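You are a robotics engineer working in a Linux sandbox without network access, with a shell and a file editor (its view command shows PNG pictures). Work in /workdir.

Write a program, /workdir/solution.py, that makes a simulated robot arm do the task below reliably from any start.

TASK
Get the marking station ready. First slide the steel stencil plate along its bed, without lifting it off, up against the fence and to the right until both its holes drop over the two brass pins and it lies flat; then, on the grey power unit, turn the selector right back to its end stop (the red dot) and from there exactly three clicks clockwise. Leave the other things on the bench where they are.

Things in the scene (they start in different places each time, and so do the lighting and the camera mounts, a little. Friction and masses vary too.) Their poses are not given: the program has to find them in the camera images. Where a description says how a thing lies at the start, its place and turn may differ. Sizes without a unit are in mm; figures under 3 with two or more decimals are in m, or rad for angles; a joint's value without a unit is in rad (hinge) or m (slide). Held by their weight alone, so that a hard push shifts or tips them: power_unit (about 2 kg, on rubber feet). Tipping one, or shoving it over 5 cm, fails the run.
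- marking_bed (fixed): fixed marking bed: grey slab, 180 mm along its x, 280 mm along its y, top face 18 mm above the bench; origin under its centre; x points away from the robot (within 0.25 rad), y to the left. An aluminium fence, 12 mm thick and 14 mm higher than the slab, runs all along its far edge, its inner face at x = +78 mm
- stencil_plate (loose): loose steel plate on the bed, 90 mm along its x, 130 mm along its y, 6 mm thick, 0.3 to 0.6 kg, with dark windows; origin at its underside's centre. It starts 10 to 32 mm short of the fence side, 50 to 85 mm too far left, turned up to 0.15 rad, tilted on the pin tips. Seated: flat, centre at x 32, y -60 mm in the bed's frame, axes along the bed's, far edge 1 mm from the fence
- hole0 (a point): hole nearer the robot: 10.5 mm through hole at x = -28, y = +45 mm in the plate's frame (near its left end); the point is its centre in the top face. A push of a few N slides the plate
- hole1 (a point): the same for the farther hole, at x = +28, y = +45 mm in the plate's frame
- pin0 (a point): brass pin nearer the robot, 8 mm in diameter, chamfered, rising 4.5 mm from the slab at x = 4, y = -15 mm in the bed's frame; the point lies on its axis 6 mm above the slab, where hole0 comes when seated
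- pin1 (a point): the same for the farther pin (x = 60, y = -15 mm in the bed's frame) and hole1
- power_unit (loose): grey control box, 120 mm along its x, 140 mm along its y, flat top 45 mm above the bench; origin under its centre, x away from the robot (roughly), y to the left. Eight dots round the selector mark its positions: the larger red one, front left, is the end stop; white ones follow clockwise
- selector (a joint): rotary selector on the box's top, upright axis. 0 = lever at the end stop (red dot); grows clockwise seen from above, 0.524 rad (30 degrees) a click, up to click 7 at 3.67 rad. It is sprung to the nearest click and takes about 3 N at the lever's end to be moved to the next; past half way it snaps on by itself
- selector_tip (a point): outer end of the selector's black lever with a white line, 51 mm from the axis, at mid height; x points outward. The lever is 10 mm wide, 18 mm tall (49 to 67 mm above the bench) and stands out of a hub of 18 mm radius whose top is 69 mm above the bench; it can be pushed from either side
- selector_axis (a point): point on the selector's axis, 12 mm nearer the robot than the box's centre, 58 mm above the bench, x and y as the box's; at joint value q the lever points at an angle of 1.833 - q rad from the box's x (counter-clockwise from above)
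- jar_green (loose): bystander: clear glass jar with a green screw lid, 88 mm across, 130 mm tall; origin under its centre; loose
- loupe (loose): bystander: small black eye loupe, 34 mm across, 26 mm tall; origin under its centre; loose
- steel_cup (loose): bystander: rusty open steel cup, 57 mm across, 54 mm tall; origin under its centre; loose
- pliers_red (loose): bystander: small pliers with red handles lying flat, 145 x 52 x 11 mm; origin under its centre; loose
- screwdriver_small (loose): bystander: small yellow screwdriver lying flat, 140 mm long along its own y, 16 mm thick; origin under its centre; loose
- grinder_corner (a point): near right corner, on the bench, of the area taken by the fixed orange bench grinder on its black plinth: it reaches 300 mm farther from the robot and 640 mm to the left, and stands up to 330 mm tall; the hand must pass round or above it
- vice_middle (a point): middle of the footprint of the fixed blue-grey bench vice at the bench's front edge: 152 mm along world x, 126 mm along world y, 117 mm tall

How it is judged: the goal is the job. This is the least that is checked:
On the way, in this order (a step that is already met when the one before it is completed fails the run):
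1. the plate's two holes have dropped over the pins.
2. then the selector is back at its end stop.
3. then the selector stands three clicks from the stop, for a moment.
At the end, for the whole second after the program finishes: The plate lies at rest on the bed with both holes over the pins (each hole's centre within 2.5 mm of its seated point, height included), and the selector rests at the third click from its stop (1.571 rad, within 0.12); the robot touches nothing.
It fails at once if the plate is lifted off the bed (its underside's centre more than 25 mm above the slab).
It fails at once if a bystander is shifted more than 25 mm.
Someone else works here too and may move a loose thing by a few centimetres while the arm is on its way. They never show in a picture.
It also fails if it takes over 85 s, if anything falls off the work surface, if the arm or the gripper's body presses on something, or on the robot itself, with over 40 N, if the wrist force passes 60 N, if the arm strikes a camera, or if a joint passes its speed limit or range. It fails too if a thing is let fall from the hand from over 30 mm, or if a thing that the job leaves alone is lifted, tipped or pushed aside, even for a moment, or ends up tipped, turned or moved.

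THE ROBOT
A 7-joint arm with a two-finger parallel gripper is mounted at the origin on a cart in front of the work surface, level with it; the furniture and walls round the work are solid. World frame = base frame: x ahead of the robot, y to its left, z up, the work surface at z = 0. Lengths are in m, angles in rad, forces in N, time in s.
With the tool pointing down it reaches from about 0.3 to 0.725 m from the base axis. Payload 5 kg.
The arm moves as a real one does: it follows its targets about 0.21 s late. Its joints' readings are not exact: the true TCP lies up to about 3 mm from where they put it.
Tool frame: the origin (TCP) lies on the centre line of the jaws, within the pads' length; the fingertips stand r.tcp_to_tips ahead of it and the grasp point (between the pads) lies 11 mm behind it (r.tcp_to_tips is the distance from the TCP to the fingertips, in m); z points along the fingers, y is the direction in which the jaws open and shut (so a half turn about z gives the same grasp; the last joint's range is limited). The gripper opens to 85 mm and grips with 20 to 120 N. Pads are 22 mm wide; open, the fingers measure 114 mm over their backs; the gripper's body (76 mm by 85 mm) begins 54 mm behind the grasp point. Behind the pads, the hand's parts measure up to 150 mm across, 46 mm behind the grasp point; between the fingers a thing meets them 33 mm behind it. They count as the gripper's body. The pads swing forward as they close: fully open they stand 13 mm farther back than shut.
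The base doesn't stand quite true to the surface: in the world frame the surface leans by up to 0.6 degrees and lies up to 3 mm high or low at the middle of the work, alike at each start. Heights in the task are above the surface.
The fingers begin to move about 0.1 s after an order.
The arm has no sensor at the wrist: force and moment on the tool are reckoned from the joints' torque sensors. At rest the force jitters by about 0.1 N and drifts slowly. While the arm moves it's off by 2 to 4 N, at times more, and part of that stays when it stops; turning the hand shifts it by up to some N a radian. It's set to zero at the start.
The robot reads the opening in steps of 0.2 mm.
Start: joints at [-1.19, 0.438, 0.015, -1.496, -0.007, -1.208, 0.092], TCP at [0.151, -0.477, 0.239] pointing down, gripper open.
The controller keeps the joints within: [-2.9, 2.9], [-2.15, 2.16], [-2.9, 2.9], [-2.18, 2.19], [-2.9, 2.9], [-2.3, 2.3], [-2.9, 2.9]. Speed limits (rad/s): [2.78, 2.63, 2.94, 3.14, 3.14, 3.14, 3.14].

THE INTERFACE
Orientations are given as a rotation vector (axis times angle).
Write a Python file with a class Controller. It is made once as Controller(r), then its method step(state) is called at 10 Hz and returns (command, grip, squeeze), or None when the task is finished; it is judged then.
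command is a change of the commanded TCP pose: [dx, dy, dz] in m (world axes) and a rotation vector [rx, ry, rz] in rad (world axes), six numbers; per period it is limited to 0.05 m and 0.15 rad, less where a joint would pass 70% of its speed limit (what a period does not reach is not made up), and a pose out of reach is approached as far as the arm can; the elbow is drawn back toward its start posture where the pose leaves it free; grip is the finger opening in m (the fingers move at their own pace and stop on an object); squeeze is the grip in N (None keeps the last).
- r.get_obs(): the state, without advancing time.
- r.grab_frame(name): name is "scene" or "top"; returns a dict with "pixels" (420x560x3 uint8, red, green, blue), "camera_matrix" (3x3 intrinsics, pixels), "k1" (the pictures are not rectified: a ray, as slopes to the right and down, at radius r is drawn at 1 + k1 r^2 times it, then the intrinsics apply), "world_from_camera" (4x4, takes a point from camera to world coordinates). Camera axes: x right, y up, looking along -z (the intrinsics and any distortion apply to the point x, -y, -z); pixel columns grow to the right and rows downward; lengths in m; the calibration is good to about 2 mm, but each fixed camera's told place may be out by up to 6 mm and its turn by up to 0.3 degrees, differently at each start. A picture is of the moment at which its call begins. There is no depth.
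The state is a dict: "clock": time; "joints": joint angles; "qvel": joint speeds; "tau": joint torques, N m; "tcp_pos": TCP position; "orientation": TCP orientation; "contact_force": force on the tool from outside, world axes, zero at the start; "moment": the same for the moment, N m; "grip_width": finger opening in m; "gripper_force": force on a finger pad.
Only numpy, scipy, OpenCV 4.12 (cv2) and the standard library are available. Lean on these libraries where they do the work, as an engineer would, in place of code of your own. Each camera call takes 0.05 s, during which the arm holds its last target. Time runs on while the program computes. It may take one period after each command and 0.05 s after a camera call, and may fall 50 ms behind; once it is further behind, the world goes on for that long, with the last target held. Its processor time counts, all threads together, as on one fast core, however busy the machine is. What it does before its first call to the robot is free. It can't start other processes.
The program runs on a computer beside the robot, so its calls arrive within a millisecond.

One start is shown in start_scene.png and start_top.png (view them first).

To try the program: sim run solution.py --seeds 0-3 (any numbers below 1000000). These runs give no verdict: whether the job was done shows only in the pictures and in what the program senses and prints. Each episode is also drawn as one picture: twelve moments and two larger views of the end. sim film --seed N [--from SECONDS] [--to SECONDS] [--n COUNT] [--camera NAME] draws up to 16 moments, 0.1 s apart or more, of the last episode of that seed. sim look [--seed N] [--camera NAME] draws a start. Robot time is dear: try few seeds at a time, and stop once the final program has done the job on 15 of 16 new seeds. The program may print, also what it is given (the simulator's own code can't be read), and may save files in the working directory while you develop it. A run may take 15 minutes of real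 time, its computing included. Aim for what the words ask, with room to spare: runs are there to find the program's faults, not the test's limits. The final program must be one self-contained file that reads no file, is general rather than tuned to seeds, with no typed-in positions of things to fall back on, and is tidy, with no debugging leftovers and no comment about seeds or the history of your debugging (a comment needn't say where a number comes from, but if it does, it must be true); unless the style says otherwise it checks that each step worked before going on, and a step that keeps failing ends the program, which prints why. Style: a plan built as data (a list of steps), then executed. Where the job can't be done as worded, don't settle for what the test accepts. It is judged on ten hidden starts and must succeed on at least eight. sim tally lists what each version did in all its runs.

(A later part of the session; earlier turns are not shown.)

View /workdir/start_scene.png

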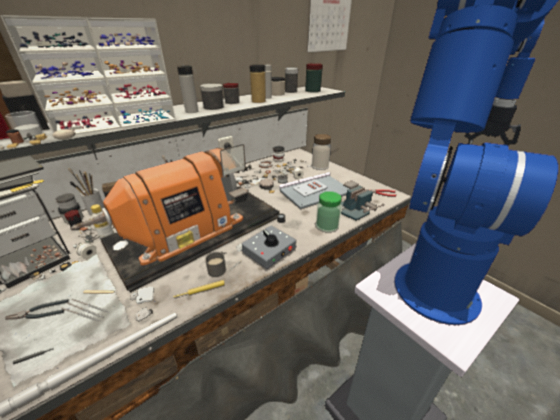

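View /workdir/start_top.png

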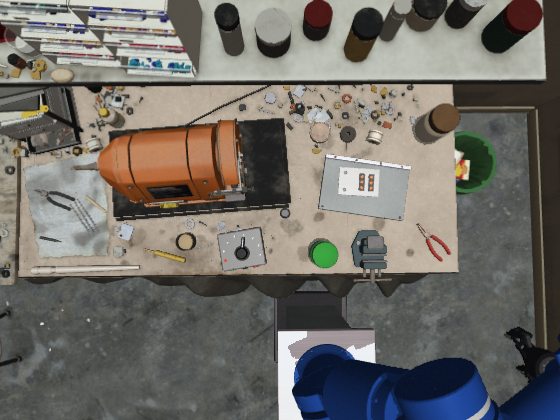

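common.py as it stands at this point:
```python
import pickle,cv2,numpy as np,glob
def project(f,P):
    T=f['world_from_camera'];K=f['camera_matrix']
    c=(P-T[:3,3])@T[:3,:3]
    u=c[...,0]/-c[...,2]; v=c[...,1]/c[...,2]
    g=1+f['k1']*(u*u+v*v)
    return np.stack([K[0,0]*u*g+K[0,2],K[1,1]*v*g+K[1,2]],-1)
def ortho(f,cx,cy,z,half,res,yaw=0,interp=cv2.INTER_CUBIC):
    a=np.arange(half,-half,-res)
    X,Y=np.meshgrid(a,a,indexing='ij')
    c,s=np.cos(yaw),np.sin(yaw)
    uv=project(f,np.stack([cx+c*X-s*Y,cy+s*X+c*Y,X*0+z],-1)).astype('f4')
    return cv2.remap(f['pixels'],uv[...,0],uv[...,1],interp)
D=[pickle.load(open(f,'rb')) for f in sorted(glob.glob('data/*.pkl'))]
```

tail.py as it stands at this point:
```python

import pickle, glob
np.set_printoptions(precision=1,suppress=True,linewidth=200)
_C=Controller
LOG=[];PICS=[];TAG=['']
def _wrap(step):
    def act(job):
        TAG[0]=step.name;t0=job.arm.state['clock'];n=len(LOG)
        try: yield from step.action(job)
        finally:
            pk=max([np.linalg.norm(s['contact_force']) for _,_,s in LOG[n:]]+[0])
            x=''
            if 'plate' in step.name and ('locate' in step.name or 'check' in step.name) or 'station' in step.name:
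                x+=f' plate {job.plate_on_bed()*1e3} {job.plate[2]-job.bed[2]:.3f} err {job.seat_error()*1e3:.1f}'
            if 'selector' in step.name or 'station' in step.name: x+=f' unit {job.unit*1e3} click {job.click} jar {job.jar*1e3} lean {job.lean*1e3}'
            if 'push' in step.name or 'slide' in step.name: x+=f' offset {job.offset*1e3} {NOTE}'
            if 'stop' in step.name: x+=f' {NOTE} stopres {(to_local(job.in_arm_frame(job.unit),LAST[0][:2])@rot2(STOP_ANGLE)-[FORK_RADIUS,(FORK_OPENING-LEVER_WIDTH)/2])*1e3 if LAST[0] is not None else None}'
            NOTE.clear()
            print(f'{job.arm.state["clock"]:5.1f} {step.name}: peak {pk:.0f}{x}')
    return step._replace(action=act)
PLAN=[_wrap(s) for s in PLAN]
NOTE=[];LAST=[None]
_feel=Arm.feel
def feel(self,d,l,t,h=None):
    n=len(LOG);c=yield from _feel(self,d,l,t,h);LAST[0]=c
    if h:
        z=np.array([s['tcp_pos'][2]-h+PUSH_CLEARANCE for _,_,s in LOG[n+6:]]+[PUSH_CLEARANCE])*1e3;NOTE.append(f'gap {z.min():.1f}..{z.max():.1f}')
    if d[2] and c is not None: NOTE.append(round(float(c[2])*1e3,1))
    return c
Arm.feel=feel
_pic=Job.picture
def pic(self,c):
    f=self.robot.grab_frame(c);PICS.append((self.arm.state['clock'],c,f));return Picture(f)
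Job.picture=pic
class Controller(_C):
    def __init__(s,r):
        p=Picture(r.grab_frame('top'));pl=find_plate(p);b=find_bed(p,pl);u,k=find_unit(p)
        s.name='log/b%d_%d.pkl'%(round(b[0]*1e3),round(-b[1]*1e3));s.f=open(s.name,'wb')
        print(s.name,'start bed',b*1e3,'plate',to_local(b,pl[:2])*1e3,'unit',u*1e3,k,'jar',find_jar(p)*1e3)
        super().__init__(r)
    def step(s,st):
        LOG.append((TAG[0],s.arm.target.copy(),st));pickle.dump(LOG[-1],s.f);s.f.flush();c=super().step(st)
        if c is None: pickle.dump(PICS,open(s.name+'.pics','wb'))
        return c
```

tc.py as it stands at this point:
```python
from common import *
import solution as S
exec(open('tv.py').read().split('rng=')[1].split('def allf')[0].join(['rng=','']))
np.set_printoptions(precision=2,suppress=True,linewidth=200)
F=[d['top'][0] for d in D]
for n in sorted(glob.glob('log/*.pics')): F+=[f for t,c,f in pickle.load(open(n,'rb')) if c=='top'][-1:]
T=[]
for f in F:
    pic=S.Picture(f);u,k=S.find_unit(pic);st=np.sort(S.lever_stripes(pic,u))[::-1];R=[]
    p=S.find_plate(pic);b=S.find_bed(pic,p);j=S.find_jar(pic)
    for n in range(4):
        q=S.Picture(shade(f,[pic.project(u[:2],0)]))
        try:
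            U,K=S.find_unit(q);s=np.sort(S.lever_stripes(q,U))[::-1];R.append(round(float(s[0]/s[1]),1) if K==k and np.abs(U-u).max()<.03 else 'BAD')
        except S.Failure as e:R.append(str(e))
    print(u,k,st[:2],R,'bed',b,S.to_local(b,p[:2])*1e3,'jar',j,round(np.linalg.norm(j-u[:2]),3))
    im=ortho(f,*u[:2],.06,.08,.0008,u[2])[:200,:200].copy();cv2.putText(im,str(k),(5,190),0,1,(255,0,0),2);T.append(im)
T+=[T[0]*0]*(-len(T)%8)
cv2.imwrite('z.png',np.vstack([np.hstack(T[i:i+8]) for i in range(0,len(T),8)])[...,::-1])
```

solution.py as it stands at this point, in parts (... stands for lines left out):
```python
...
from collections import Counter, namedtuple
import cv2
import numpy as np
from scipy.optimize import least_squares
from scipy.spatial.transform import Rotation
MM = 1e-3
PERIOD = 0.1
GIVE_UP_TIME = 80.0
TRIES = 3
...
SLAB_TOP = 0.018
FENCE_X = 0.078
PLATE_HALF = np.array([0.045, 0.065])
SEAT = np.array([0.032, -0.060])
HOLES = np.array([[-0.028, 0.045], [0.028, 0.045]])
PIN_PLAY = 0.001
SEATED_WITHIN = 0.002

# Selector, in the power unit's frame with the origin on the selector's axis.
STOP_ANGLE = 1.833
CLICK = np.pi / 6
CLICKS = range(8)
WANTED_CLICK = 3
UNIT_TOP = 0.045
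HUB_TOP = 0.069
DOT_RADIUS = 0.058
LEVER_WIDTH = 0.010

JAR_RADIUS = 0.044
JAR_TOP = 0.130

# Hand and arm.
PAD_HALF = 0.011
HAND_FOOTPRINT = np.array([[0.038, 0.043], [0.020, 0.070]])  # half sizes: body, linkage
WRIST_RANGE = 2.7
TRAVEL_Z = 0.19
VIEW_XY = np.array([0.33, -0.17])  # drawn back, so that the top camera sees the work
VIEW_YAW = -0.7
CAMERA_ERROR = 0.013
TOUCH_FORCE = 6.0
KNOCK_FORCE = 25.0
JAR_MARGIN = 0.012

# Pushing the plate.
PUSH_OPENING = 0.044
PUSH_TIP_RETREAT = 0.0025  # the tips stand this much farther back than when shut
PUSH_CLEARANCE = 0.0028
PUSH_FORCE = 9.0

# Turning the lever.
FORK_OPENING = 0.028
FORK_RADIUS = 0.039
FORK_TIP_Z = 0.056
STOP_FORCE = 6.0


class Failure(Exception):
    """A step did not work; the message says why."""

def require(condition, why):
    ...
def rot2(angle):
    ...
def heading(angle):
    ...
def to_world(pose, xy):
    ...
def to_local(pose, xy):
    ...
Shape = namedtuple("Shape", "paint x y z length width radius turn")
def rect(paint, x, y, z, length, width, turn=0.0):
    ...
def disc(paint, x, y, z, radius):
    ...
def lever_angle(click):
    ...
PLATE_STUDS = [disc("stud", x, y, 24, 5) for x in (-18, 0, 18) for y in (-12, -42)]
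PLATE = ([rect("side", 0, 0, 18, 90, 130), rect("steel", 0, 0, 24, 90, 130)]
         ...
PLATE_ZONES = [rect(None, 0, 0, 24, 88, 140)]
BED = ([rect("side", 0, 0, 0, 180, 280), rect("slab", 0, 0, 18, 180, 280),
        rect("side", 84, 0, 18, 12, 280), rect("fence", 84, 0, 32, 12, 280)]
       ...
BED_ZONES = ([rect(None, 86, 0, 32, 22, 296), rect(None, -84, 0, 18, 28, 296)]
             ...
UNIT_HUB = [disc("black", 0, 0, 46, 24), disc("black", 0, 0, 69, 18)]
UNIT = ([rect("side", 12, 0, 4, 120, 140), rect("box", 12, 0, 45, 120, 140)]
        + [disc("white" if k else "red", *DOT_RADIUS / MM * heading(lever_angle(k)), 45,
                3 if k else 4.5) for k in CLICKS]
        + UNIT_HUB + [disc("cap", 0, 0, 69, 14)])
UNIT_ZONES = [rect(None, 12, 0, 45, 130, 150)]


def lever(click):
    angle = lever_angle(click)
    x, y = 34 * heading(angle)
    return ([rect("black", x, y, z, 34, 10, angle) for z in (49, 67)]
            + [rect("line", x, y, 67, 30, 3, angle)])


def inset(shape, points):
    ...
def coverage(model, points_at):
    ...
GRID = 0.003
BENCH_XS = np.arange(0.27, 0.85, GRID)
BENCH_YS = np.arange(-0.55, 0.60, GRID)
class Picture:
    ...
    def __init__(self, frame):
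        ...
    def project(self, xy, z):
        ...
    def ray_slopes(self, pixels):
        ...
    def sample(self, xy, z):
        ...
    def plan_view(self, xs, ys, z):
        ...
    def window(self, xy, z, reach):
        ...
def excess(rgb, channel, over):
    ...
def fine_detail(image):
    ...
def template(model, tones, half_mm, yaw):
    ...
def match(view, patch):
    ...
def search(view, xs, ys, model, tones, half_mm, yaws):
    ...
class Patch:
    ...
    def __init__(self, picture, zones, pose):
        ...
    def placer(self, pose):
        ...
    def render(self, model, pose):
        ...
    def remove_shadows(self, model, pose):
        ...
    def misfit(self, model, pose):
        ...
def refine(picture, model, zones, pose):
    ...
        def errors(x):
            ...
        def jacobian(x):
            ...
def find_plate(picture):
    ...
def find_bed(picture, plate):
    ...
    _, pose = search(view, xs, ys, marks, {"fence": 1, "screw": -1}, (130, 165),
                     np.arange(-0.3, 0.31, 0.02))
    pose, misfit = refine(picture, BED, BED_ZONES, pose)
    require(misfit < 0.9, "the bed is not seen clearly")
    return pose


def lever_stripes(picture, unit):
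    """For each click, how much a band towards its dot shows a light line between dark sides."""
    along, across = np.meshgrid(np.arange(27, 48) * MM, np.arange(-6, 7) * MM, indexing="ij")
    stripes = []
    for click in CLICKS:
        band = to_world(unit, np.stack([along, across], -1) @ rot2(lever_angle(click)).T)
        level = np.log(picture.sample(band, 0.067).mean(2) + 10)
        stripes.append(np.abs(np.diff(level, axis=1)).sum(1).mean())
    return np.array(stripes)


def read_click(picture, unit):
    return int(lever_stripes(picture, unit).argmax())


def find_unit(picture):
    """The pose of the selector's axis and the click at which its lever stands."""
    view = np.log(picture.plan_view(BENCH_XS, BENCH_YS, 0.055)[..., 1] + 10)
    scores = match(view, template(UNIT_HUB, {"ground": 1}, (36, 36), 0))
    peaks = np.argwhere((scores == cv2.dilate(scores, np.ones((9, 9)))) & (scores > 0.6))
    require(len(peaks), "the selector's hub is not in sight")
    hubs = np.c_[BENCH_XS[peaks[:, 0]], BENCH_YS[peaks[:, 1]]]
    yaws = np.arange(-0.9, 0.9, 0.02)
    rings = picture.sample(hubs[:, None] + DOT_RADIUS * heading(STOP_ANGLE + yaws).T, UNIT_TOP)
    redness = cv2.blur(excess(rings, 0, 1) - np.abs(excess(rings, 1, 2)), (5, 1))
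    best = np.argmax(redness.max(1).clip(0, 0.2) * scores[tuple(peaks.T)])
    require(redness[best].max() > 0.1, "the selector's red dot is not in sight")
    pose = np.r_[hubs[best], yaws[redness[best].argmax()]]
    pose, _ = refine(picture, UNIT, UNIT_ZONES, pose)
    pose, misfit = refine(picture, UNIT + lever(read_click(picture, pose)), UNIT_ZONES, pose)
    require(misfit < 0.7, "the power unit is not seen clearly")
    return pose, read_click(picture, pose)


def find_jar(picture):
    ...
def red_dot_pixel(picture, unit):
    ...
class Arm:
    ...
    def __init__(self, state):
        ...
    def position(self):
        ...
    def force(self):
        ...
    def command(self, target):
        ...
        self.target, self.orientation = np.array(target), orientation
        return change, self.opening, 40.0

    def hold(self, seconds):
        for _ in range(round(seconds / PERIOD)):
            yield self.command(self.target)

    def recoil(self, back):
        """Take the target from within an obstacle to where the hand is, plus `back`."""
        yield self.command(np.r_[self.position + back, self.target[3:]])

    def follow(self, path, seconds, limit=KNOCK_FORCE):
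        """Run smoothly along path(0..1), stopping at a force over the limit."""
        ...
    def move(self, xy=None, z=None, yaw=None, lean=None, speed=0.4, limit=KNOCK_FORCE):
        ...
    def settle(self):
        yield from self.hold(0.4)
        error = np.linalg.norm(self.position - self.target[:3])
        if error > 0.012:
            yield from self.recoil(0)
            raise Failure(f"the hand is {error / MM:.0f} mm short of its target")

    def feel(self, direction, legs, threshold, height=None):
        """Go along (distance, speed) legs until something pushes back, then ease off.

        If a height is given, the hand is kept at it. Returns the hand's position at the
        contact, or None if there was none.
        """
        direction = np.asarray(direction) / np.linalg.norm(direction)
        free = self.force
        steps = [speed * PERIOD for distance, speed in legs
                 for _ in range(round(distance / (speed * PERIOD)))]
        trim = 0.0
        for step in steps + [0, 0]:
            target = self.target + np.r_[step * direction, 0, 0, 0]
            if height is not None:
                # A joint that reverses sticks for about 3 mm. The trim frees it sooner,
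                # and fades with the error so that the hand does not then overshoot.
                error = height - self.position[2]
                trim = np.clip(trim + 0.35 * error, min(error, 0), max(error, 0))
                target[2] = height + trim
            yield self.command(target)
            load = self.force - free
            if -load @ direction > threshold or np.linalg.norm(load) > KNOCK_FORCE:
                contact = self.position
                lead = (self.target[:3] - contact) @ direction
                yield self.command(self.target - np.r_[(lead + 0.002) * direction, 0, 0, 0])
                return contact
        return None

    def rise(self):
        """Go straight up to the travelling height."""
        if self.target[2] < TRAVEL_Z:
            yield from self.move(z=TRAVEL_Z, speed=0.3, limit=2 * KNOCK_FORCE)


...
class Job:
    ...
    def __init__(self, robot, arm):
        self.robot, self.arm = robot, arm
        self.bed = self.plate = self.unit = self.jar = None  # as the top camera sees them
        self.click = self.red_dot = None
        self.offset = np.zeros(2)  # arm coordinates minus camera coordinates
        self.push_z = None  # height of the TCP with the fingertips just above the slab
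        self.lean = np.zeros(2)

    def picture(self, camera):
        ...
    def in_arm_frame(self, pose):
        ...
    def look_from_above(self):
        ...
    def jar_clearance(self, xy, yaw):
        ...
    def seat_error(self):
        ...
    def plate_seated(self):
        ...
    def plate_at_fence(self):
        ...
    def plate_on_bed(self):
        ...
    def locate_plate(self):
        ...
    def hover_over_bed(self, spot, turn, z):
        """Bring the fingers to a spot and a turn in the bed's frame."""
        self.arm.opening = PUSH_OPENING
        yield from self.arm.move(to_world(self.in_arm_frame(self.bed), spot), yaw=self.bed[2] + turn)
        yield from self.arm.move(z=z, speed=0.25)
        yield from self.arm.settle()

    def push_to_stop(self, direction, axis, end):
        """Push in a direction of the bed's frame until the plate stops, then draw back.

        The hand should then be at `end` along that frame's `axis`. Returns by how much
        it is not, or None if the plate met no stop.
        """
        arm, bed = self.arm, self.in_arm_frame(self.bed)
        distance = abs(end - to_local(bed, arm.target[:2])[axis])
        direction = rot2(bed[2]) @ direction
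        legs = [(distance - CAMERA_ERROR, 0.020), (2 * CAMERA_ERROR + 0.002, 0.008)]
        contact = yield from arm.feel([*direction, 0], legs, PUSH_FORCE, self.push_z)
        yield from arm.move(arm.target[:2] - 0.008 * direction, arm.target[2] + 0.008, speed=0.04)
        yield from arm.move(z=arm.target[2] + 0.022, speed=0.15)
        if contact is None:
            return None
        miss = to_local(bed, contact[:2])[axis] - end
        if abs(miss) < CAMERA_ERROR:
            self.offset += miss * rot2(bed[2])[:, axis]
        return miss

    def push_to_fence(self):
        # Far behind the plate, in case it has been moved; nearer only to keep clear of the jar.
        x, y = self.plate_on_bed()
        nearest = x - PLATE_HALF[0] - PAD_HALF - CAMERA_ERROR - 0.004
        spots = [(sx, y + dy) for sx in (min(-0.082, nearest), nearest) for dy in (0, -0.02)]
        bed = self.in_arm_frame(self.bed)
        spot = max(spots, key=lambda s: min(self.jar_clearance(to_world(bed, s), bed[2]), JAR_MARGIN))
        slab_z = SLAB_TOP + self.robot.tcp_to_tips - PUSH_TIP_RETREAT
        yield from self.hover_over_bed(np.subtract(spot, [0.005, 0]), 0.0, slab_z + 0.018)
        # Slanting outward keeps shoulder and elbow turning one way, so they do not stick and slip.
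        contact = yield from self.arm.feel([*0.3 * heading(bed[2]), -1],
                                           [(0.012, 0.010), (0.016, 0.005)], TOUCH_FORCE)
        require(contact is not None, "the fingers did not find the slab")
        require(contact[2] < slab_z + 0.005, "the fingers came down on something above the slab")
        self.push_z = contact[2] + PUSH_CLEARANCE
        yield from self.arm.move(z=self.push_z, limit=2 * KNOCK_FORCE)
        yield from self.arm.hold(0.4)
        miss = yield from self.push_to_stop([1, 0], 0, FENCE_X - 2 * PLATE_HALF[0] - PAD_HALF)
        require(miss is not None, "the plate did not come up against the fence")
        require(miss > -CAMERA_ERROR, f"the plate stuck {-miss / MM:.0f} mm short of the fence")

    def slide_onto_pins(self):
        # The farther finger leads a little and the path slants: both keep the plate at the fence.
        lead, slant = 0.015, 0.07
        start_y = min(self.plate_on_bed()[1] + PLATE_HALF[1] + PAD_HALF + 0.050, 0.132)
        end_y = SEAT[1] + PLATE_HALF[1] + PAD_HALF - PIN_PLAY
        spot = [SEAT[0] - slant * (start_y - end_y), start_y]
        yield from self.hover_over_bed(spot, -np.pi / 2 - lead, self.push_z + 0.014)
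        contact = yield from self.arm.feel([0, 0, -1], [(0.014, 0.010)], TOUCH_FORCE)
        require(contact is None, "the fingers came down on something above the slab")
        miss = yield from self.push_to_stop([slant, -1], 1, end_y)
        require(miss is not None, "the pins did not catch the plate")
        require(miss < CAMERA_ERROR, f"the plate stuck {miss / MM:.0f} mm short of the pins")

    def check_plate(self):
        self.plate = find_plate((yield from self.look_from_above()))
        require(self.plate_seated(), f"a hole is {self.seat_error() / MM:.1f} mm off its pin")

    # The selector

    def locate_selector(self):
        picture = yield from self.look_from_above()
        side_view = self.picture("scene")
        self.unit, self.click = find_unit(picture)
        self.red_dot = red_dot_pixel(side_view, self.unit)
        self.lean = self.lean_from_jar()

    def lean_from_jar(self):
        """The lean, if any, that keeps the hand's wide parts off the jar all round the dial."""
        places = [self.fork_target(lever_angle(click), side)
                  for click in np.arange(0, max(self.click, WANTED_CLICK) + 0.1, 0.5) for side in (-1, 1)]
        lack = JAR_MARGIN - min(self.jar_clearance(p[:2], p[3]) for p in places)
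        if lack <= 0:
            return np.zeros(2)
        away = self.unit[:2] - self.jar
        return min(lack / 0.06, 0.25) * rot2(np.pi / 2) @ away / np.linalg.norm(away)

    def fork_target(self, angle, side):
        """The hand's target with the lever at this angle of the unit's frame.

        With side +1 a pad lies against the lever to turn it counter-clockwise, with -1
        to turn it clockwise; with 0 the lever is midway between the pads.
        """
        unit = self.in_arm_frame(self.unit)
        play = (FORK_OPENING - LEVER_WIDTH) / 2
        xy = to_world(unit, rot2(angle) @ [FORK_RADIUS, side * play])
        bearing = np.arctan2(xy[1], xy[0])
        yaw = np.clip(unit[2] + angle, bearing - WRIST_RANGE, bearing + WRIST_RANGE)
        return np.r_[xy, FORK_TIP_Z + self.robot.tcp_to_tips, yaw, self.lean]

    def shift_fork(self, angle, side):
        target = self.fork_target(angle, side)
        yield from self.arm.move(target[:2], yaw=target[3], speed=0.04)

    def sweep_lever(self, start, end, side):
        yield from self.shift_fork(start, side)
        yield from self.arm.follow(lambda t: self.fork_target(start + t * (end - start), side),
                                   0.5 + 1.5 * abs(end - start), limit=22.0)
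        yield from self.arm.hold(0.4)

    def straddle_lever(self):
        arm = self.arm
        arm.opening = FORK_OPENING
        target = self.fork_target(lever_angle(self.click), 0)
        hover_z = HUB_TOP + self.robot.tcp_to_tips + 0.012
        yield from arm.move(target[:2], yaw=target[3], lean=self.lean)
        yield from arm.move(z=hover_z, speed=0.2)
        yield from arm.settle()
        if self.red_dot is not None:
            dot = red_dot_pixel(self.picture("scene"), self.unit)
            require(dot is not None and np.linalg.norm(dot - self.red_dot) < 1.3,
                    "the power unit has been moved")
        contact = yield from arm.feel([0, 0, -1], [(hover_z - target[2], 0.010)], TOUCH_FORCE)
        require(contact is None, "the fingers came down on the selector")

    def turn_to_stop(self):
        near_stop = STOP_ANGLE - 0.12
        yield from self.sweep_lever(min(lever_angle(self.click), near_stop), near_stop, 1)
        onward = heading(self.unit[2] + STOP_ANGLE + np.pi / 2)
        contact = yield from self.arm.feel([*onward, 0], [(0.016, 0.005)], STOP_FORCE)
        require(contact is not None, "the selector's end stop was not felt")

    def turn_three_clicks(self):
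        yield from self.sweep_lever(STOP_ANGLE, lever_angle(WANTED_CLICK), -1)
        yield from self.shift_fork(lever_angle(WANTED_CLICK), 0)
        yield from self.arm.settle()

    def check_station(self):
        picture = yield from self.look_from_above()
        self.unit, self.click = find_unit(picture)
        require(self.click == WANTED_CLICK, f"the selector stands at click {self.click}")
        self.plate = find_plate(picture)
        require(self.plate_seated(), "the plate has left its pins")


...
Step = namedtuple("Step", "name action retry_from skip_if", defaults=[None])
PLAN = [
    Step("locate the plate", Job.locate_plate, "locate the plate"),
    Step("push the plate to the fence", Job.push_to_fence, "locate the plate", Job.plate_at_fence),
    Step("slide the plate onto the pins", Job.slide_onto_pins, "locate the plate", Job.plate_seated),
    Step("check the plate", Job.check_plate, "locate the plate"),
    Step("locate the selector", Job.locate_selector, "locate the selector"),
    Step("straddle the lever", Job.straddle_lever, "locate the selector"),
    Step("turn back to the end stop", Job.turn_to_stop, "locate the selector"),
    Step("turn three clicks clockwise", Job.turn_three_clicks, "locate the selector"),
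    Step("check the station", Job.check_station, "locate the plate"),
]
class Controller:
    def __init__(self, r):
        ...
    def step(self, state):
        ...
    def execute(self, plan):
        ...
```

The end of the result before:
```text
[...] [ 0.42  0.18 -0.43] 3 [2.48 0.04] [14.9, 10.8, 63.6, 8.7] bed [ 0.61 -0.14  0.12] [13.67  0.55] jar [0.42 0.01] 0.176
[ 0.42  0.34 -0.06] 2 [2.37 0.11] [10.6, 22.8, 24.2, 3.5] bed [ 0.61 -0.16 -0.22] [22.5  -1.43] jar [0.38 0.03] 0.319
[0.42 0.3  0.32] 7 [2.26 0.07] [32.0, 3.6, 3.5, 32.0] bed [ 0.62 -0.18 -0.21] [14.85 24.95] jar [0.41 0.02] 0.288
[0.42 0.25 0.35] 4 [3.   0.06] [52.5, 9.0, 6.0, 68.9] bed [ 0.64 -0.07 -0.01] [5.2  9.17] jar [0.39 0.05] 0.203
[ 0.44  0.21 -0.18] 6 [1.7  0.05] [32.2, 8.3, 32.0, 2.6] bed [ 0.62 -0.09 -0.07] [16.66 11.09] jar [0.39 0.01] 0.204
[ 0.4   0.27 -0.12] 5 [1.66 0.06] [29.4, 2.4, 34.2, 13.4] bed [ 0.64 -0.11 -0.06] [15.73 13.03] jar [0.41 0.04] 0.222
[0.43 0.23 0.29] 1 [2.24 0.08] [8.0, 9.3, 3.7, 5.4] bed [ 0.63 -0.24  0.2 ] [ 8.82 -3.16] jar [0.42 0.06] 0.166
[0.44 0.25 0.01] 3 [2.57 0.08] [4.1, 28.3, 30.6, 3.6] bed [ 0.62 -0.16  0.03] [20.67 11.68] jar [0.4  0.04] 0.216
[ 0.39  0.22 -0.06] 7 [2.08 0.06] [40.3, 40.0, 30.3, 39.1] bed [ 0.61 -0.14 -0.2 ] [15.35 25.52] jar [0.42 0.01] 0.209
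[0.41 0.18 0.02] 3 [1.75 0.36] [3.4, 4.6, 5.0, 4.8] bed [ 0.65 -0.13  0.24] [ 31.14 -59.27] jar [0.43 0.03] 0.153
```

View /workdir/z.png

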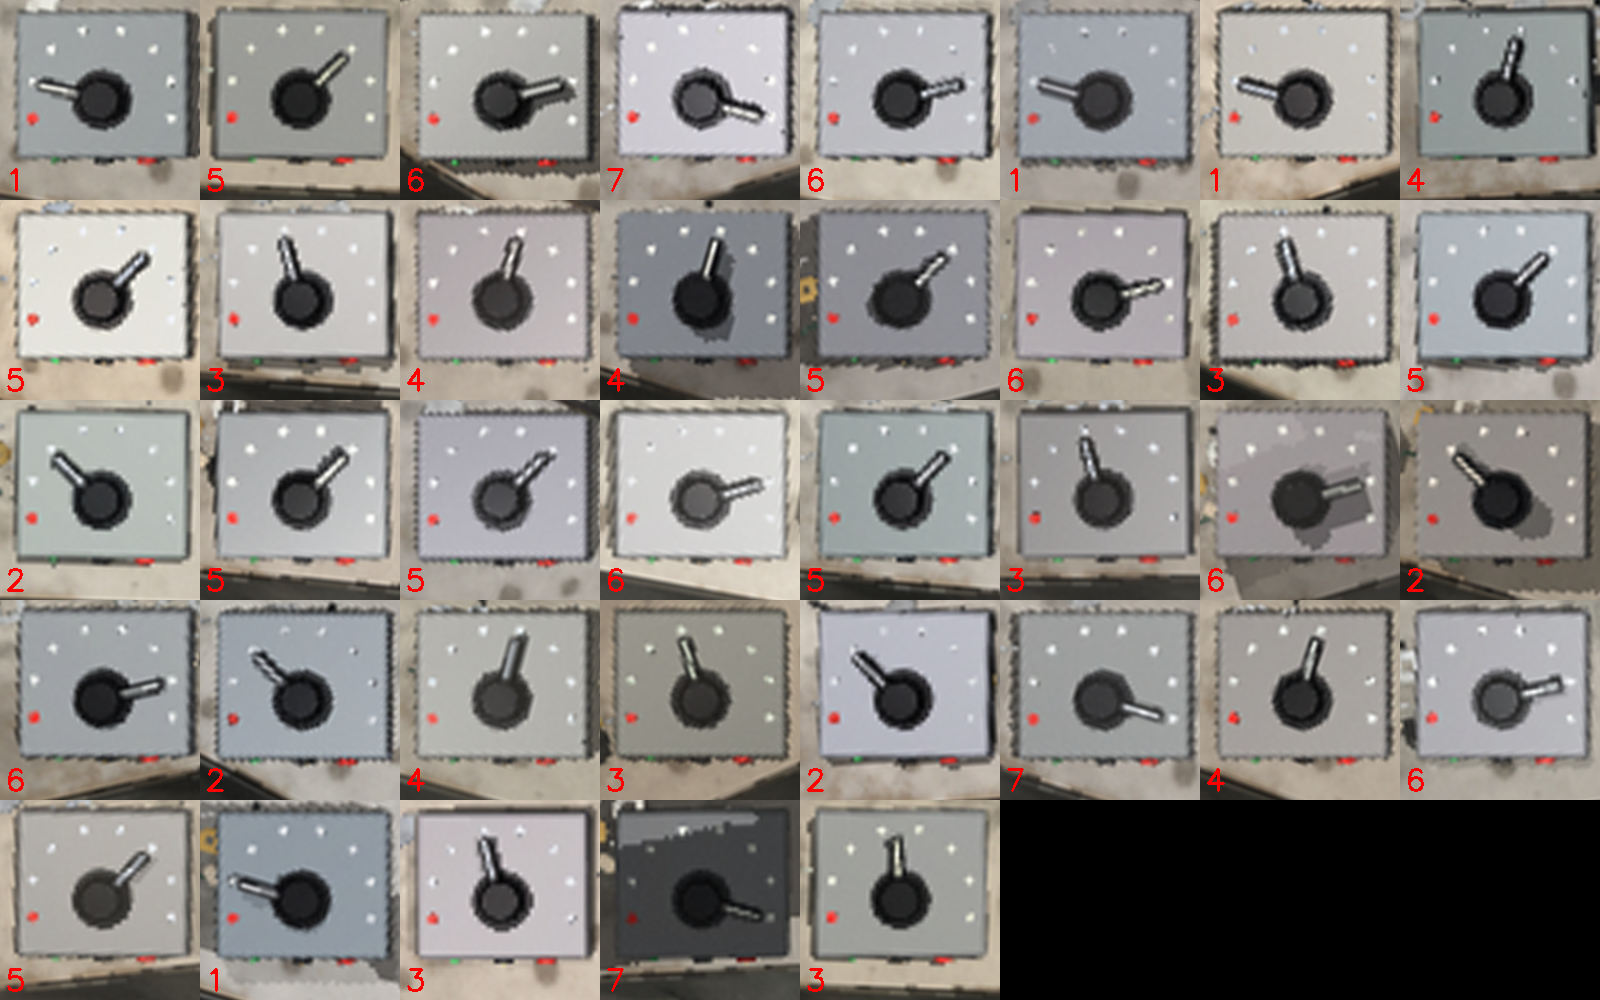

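```bash
cd /workdir; python3 - <<'E'
s=open('solution.py').read()
def rep(a,b):
    global s
    assert s.count(a)==1,a
    s=s.replace(a,b)
def between(a,b,new):
    global s
    i=s.index(a);j=s.index(b,i);s=s[:i]+new+s[j:]
between("def lever(click)","def inset",'''def lever(angle):
    x, y = 34 * heading(angle)
    return ([rect("black", x, y, z, 34, 10, angle) for z in (49, 67)]
            + [rect("line", x, y, 67, 30, 3, angle)])


''')
between("def lever_stripes","def find_unit(",'''def read_lever(picture, unit):
    """The lever's angle in the unit's frame."""
    band = np.stack(np.meshgrid(np.arange(27, 48), np.arange(-6, 7), indexing="ij"), -1) * MM

    def stripiness(angle):  # the white line between black sides stands out from any shadow
        grey = picture.sample(to_world(unit, band @ rot2(angle).T), 0.067).mean(2)
        return np.abs(np.diff(np.log(grey + 10), axis=1)).sum()

    rough = max(lever_angle(np.arange(0, CLICKS[-1] + 0.1, 0.125)), key=stripiness)
    patch = Patch(picture, UNIT_ZONES, unit)
    patch.remove_shadows(UNIT + lever(rough), unit)
    return min(rough + np.arange(-0.12, 0.125, 0.01), key=lambda a: patch.misfit(UNIT + lever(a), unit))


''')
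rep("the click at which its lever stands","the angle of its lever")
rep("lever(read_click(picture, pose))","lever(read_lever(picture, pose))")
rep("return pose, read_click(picture, pose)","return pose, read_lever(picture, pose)")

between("    def feel(self","    def rise(",'''    def feel(self, direction, legs, threshold, steer=None):
        """Go along (distance, speed) legs until something pushes back, then ease off.

        steer(step, load) may add a correction to each step. Returns the hand's position
        at the contact, or None if there was none.
        """
        direction = np.asarray(direction) / np.linalg.norm(direction)
        free, load = self.force, np.zeros(3)
        steps = [speed * PERIOD for distance, speed in legs
                 for _ in range(round(distance / (speed * PERIOD)))]
        for step in steps + [0, 0]:
            shift = step * direction + (steer(step, load) if steer else 0)
            yield self.command(self.target + np.r_[shift, 0, 0, 0])
            load = self.force - free
            if -load @ direction > threshold or np.linalg.norm(load) > KNOCK_FORCE:
                contact = self.position
                lead = (self.target[:3] - contact) @ direction
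                yield self.command(self.target - np.r_[(lead + 0.002) * direction, 0, 0, 0])
                return contact
        return None

''')
rep("def push_to_stop(self, direction, axis, end):","def push_to_stop(self, axis, end, steer=None):")
between('        """Push in a direction of the bed','        legs = [','''        """Push along an axis of the bed's frame until the plate stops, then draw back.

        The hand should stop at `end` on that axis. Returns by how much it misses that,
        or None if the plate met no stop.
        """
        arm, bed = self.arm, self.in_arm_frame(self.bed)
        way = end - to_local(bed, arm.target[:2])[axis]
        distance, direction = abs(way), np.sign(way) * rot2(bed[2])[:, axis]
''')
rep("PUSH_FORCE, self.push_z)","PUSH_FORCE, steer)")
rep("""        yield from arm.move(arm.target[:2] - 0.008 * direction, arm.target[2] + 0.008, speed=0.04)
        yield from arm.move(z=arm.target[2] + 0.022, speed=0.15)
""","""        # Up as well as back: a level retreat would dip the fingertips on to the slab.
        yield from arm.move(arm.target[:2] - 0.007 * direction, self.push_z + 0.011, speed=0.05)
        yield from arm.move(z=self.push_z + 0.030, speed=0.15)
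""")
rep("self.push_to_stop([1, 0], 0, ","self.push_to_stop(0, ")
between("    def slide_onto_pins","        yield from self.hover_over_bed(spot, -np",'''    def follow_fence(self, step, load):
        """A correction that holds the plate lightly to the fence and the tips at their height."""
        to_fence = heading(self.bed[2])
        slant = 0.05 * np.clip((FENCE_FORCE + load[:2] @ to_fence) / 3.0, -1, 1)
        # A joint that reverses sticks for about 3 mm. The trim frees it sooner, and
        # fades with the error so that the hand does not then overshoot.
        error = np.clip(self.push_z - self.arm.position[2], -0.002, 0.002)
        trim = self.arm.target[2] - self.push_z
        new_trim = np.clip(trim + 0.25 * error, min(error, 0), max(error, 0))
        return np.r_[slant * step * to_fence, new_trim - trim]

    def slide_onto_pins(self):
        lead = 0.015  # the farther finger goes ahead, which turns the holes' end to the fence
        start_y = min(self.plate_on_bed()[1] + PLATE_HALF[1] + PAD_HALF + 0.045, 0.132)
        spot = [SEAT[0] - 0.003, start_y]
''')
rep("""self.push_to_stop([slant, -1], 1, end_y)""","""self.push_to_stop(1, SEAT[1] + PLATE_HALF[1] + PAD_HALF - PIN_PLAY,
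                                            self.follow_fence)""")
rep("PUSH_FORCE = 9.0\n","PUSH_FORCE = 9.0\nFENCE_FORCE = 3.5\n")
rep("FORK_OPENING = 0.028\nFORK_RADIUS = 0.039\n","FORK_WIDE = 0.030  # to pass over the lever\nFORK_LOOSE = 0.018  # to turn it\nFORK_SNUG = 0.014  # to centre it on its click\nFORK_RADIUS = 0.041\n")
rep("WANTED_CLICK = 3\n","WANTED_CLICK = 3\nON_CLICK_WITHIN = 0.08\n")
rep("LEVER_WIDTH = 0.010\n","")
rep("self.click = self.red_dot","self.lever = self.red_dot")
between("    def locate_selector","    def check_station",'''    def locate_selector(self):
        picture = yield from self.look_from_above()
        side_view = self.picture("scene")
        self.unit, self.lever = find_unit(picture)
        self.red_dot = red_dot_pixel(side_view, self.unit)
        self.lean = self.lean_from_jar()

    def lean_from_jar(self):
        """The lean, if any, that keeps the hand's wide parts off the jar all round the dial."""
        angles = np.linspace(min(self.lever, lever_angle(WANTED_CLICK)), STOP_ANGLE, 20)
        lack = JAR_MARGIN - min(self.jar_clearance(t[:2], t[3]) for t in map(self.fork_target, angles))
        if lack <= 0:
            return np.zeros(2)
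        away = self.unit[:2] - self.jar
        return min(lack / 0.06, 0.25) * rot2(np.pi / 2) @ away / np.linalg.norm(away)

    def fork_target(self, angle):
        """The hand's target that has a lever at this angle midway between the pads."""
        unit = self.in_arm_frame(self.unit)
        xy = to_world(unit, FORK_RADIUS * heading(angle))
        bearing = np.arctan2(xy[1], xy[0])
        yaw = np.clip(unit[2] + angle, bearing - WRIST_RANGE, bearing + WRIST_RANGE)
        return np.r_[xy, FORK_TIP_Z + self.robot.tcp_to_tips, yaw, self.lean]

    def sweep_lever(self, start, end):
        yield from self.arm.follow(lambda t: self.fork_target(start + t * (end - start)),
                                   0.5 + 1.5 * abs(end - start))

    def straddle_lever(self):
        arm = self.arm
        arm.opening = FORK_WIDE
        target = self.fork_target(self.lever)
        hover_z = HUB_TOP + self.robot.tcp_to_tips + 0.008
        yield from arm.move(target[:2], yaw=target[3], lean=self.lean)
        yield from arm.move(z=hover_z + 0.012, speed=0.25)
        yield from arm.settle()
        if self.red_dot is not None:
            dot = red_dot_pixel(self.picture("scene"), self.unit)
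            require(dot is not None and np.linalg.norm(dot - self.red_dot) < 1.3,
                    "the power unit has been moved")
        legs = [(0.012, 0.030), (hover_z - target[2], 0.010)]
        contact = yield from arm.feel([0, 0, -1], legs, TOUCH_FORCE)
        require(contact is None, "the fingers came down on the selector")
        yield from arm.set_opening(FORK_LOOSE)

    def turn_to_stop(self):
        yield from self.sweep_lever(self.lever, STOP_ANGLE - 0.05)
        yield from self.arm.hold(0.6)
        onward = heading(self.unit[2] + STOP_ANGLE + np.pi / 2)
        contact = yield from self.arm.feel([*onward, 0], [(0.017, 0.006)], STOP_FORCE)
        require(contact is not None, "the selector's end stop was not felt")

    def turn_three_clicks(self):
        # The lever can stall between clicks, so the jaws finish the turn with the arm at rest.
        yield from self.sweep_lever(STOP_ANGLE + 0.05, lever_angle(WANTED_CLICK))
        yield from self.arm.hold(0.8)
        yield from self.arm.settle()
        yield from self.arm.set_opening(FORK_SNUG)
        yield from self.arm.set_opening(FORK_WIDE)

''')
rep("""        self.unit, self.click = find_unit(picture)
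        require(self.click == WANTED_CLICK, f"the selector stands at click {self.click}")
""","""        self.unit, self.lever = find_unit(picture)
        require(abs(self.lever - lever_angle(WANTED_CLICK)) < ON_CLICK_WITHIN,
                f"the selector stands {(STOP_ANGLE - self.lever) / CLICK:.1f} clicks from its stop")
""")
rep("""    def recoil(self""","""    def set_opening(self, opening):
        self.opening = opening
        yield from self.hold(0.5)

    def recoil(self""")
rep("""        if self.target[2] < TRAVEL_Z:
""","""        if self.target[2] < TRAVEL_Z - MM:
""")
open('solution.py','w').write(s)
t=open('tail.py').read()
t=t.replace("click {job.click}","click {(STOP_ANGLE-job.lever)/CLICK:.2f}").replace("(FORK_OPENING-LEVER_WIDTH)/2","(FORK_LOOSE-.01)/2")
t=t.replace("    if h:\n","    if not d[2] and t==PUSH_FORCE:\n        h=JOB[0].push_z\n").replace("        super().__init__(r)","        super().__init__(r);JOB.append(s.job)").replace("NOTE=[];","NOTE=[];JOB=[];")
t=t.replace("PICS.append((self.arm.state['clock'],c,f));","PICS.append((self.arm.state['clock'],c,f));pickle.dump(PICS[-1],PF[0]);PF[0].flush();").replace("s.f=open(s.name,'wb')","s.f=open(s.name,'wb');PF.append(open(s.name+'.p','wb'))").replace("JOB=[];","JOB=[];PF=[];").replace("        if c is None: pickle.dump(PICS,open(s.name+'.pics','wb'))\n","")
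t=t.replace("            NOTE.clear()","""            if 'three' in step.name: x+=f' end {(to_local(job.in_arm_frame(job.unit),LOG[-6][2]["tcp_pos"][:2])@rot2(lever_angle(3))-[FORK_RADIUS,0])*1e3}'
            NOTE.clear()""")
open('tail.py','w').write(t)
E
cat > tc.py <<'E'
from common import *
import solution as S,time
exec(open('tv.py').read().split('rng=')[1].split('def allf')[0].join(['rng=','']))
F=[d['top'][0] for d in D]
for n in sorted(glob.glob('log/*.pics')): F+=[f for t,c,f in pickle.load(open(n,'rb')) if c=='top'][-1:]
for f in F:
    t=time.time();pic=S.Picture(f);u,k=S.find_unit(pic);t=time.time()-t;K=round((S.STOP_ANGLE-k)/S.CLICK)
    R=[k]+[S.find_unit(S.Picture(shade(f,[pic.project(u[:2],0)])))[1] for n in range(4)]
    print(K,(S.lever_angle(K)-np.array(R)).round(2),round(t,2),end=' | ')
E
OMP_NUM_THREADS=1 python3 tc.py;echo; cat solution.py tail.py > dev.py; time sim run dev.py --seeds 0-2
```

```text
1 [-0.   -0.   -0.    0.01 -0.  ] 0.33 | 5 [-0.01  0.    0.    0.   -0.01] 0.18 | 6 [0.02 0.02 0.02 0.02 0.02] 0.25 | 7 [-0.01 -0.01 -0.01 -0.01 -0.01] 0.31 | 6 [0. 0. 0. 0. 0.] 0.25 | 1 [-0.   -0.   -0.   -0.    0.01] 0.21 | 1 [0.02 0.02 0.02 0.02 0.02] 0.19 | 4 [0.02 0.02 0.02 0.02 0.02] 0.2 | 5 [0.02 0.01 0.02 0.01 0.02] 0.2 | 3 [ 0.02  0.02  0.02 -0.01  0.01] 0.19 | 4 [0.01 0.01 0.02 0.01 0.02] 0.18 | 4 [-0.   -0.   -0.   -0.01 -0.  ] 0.23 | 5 [-0.02 -0.02 -0.02 -0.01 -0.02] 0.17 | 6 [ 0.   -0.05 -0.03 -0.04 -0.03] 0.26 | 3 [0.02 0.01 0.01 0.02 0.02] 0.21 | 5 [0.03 0.02 0.02 0.03 0.02] 0.21 | 2 [-0.   -0.01 -0.01 -0.   -0.01] 0.22 | 5 [ 0.01 -0.    0.01  0.01 -0.  ] 0.24 | 5 [0.02 0.03 0.02 0.03 0.03] 0.2 | 6 [-0.02 -0.02 -0.03  0.    0.  ] 0.23 | 5 [0.02 0.01 0.02 0.02 0.02] 0.18 | 3 [0.02 0.02 0.02 0.02 0.03] 0.2 | 6 [ 0.01  0.01  0.01 -0.02  0.01] 0.19 | 2 [0.01 0.01 0.01 0.01 0.01] 0.19 | 6 [0. 0. 0. 0. 0.] 0.19 | 2 [0.02 0.02 0.01 0.01 0.01] 0.28 | 4 [0.01 0.01 0.01 0.01 0.01] 0.23 | 3 [ 0.01 -0.   -0.    0.01  0.01] 0.22 | 2 [0.03 0.03 0.03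 0.02 0.03] 0.19 | 7 [-0.01  0.    0.    0.   -0.01] 0.19 | 4 [0.01 0.01 0.01 0.01 0.  ] 0.21 | 6 [-0.01 -0.01 -0.02 -0.01  0.  ] 0.19 | 5 [-0.01 -0.01 -0.03 -0.01 -0.01] 0.2 | 1 [ 0.01  0.01  0.01  0.01 -0.  ] 0.19 | 3 [0.01 0.01 0.01 0.01 0.01] 0.26 | 7 [0.   0.03 0.04 0.   0.  ] 0.31 | 3 [0.19 0.19 0.19 0.18 0.19] 0.2 | 
seed 0: ran (48.64 s, 0.59 s of it while the program computed)
  peaks (forces smoothed over 0.04 s; joint_speed as a share of its limit): {'wrist_N': 20.37, 'joint_speed': 0.4}
  printed:
    log/b610_235.pkl start bed [ 610.2 -235.4   97.5] plate [ 2.4 -7.6] unit [432.9 275.9 178.2] 1.3139513774519136 jar [393.  53.]
      2.0 locate the plate: peak 4 plate [ 2.4 -7.6] 0.140 err 66.5
     13.5 push the plate to the fence: peak 21 offset [-1.1 -0.1] [22.5, 'gap 2.8..5.9']
     24.7 slide the plate onto the pins: peak 14 offset [-1.3  1.5] ['gap 1.7..5.6']
     27.0 check the plate: peak 4 plate [ 31.4 -59.5] -0.002 err 0.8
     27.3 locate the selector: peak 3 unit [432.9 275.9 178.5] click 0.99 jar [393.  53.] lean [0. 0.]
     34.5 straddle the lever: peak 12
     38.8 turn back to the end stop: peak 12 [] stopres [-0.3  5.6]
     44.1 turn three clicks clockwise: peak 15 end [-0.1 -0.3]
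     47.1 check the station: peak 9 plate [ 31.4 -59.5] -0.003 err 0.8 unit [432.8 275.9 179.4] click 3.01 jar [393.  53.] lean [0. 0.]
    Done: the plate is seated and the selector stands at click three.
seed 1: ran (52.45 s, 0.6 s of it while the program computed)
  peaks (forces smoothed over 0.04 s; joint_speed as a share of its limit): {'wrist_N': 18.1, 'joint_speed': 0.39}
  printed:
    log/b655_129.pkl start bed [ 654.6 -129.   237.2] plate [15.5  4.3] unit [407.9 180.5  21.5] -0.7795440310417068 jar [429.  29.]
      2.0 locate the plate: peak 4 plate [15.5  4.4] -0.091 err 67.9
     14.4 push the plate to the fence: peak 20 offset [3.7 0.9] [21.9, 'gap 2.8..5.7']
     27.3 slide the plate onto the pins: peak 12 offset [ 5.7 -7.2] ['gap 1.7..5.7']
     29.8 check the plate: peak 3 plate [ 32.  -59.6] 0.000 err 0.4
     30.0 locate the selector: peak 3 unit [407.9 180.5  21.4] click 4.99 jar [429.  29.] lean [0. 0.]
     36.0 straddle the lever: peak 4
     43.1 turn back to the end stop: peak 9 [] stopres [-0.2  3.4]
     48.4 turn three clicks clockwise: peak 14 end [-0.  -0.1]
     51.0 check the station: peak 7 plate [ 32.  -59.6] 0.000 err 0.4 unit [407.9 180.5  21.3] click 3.00 jar [429.  29.] lean [0. 0.]
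    Done: the plate is seated and the selector stands at click three.
seed 2: ran (52.02 s, 0.57 s of it while the program computed)
  peaks (forces smoothed over 0.04 s; joint_speed as a share of its limit): {'wrist_N': 30.12, 'joint_speed': 0.45}
  printed:
    log/b602_130.pkl start bed [ 601.5 -130.4 -100.3] plate [ 1.4 17.4] unit [418.9 317.4 508.6] -1.3285926535897932 jar [420.  56.]
      2.0 locate the plate: peak 3 plate [ 1.4 17.4] 0.048 err 85.3
     13.0 push the plate to the fence: peak 29 offset [-4.7  0.5] [21.8, 'gap 2.8..5.4']
     25.4 slide the plate onto the pins: peak 11 offset [-4.8  0. ] ['gap 2.8..3.2']
     27.7 check the plate: peak 3 plate [ 31.4 -60.1] -0.002 err 0.6
     28.0 locate the selector: peak 1 unit [418.9 317.4 506.9] click 6.02 jar [420.  56.] lean [0. 0.]
     34.4 straddle the lever: peak 3
     42.1 turn back to the end stop: peak 6 [] stopres [-0.2  2.4]
     47.4 turn three clicks clockwise: peak 9 end [-0.2 -0.3]
     50.5 check the station: peak 3 plate [ 31.4 -60.1] -0.002 err 0.5 unit [418.7 317.4 509.4] click 3.03 jar [420.  56.] lean [0. 0.]
    Done: the plate is seated and the selector stands at click three.
seed 0 drawn, picture: /workdir/pics/film_46_0.png
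seed 1 drawn, picture: /workdir/pics/film_46_1.png
seed 2 drawn, picture: /workdir/pics/film_46_2.png
3 run

real	2m27.466s
user	0m0.048s
sys	0m0.010s
```

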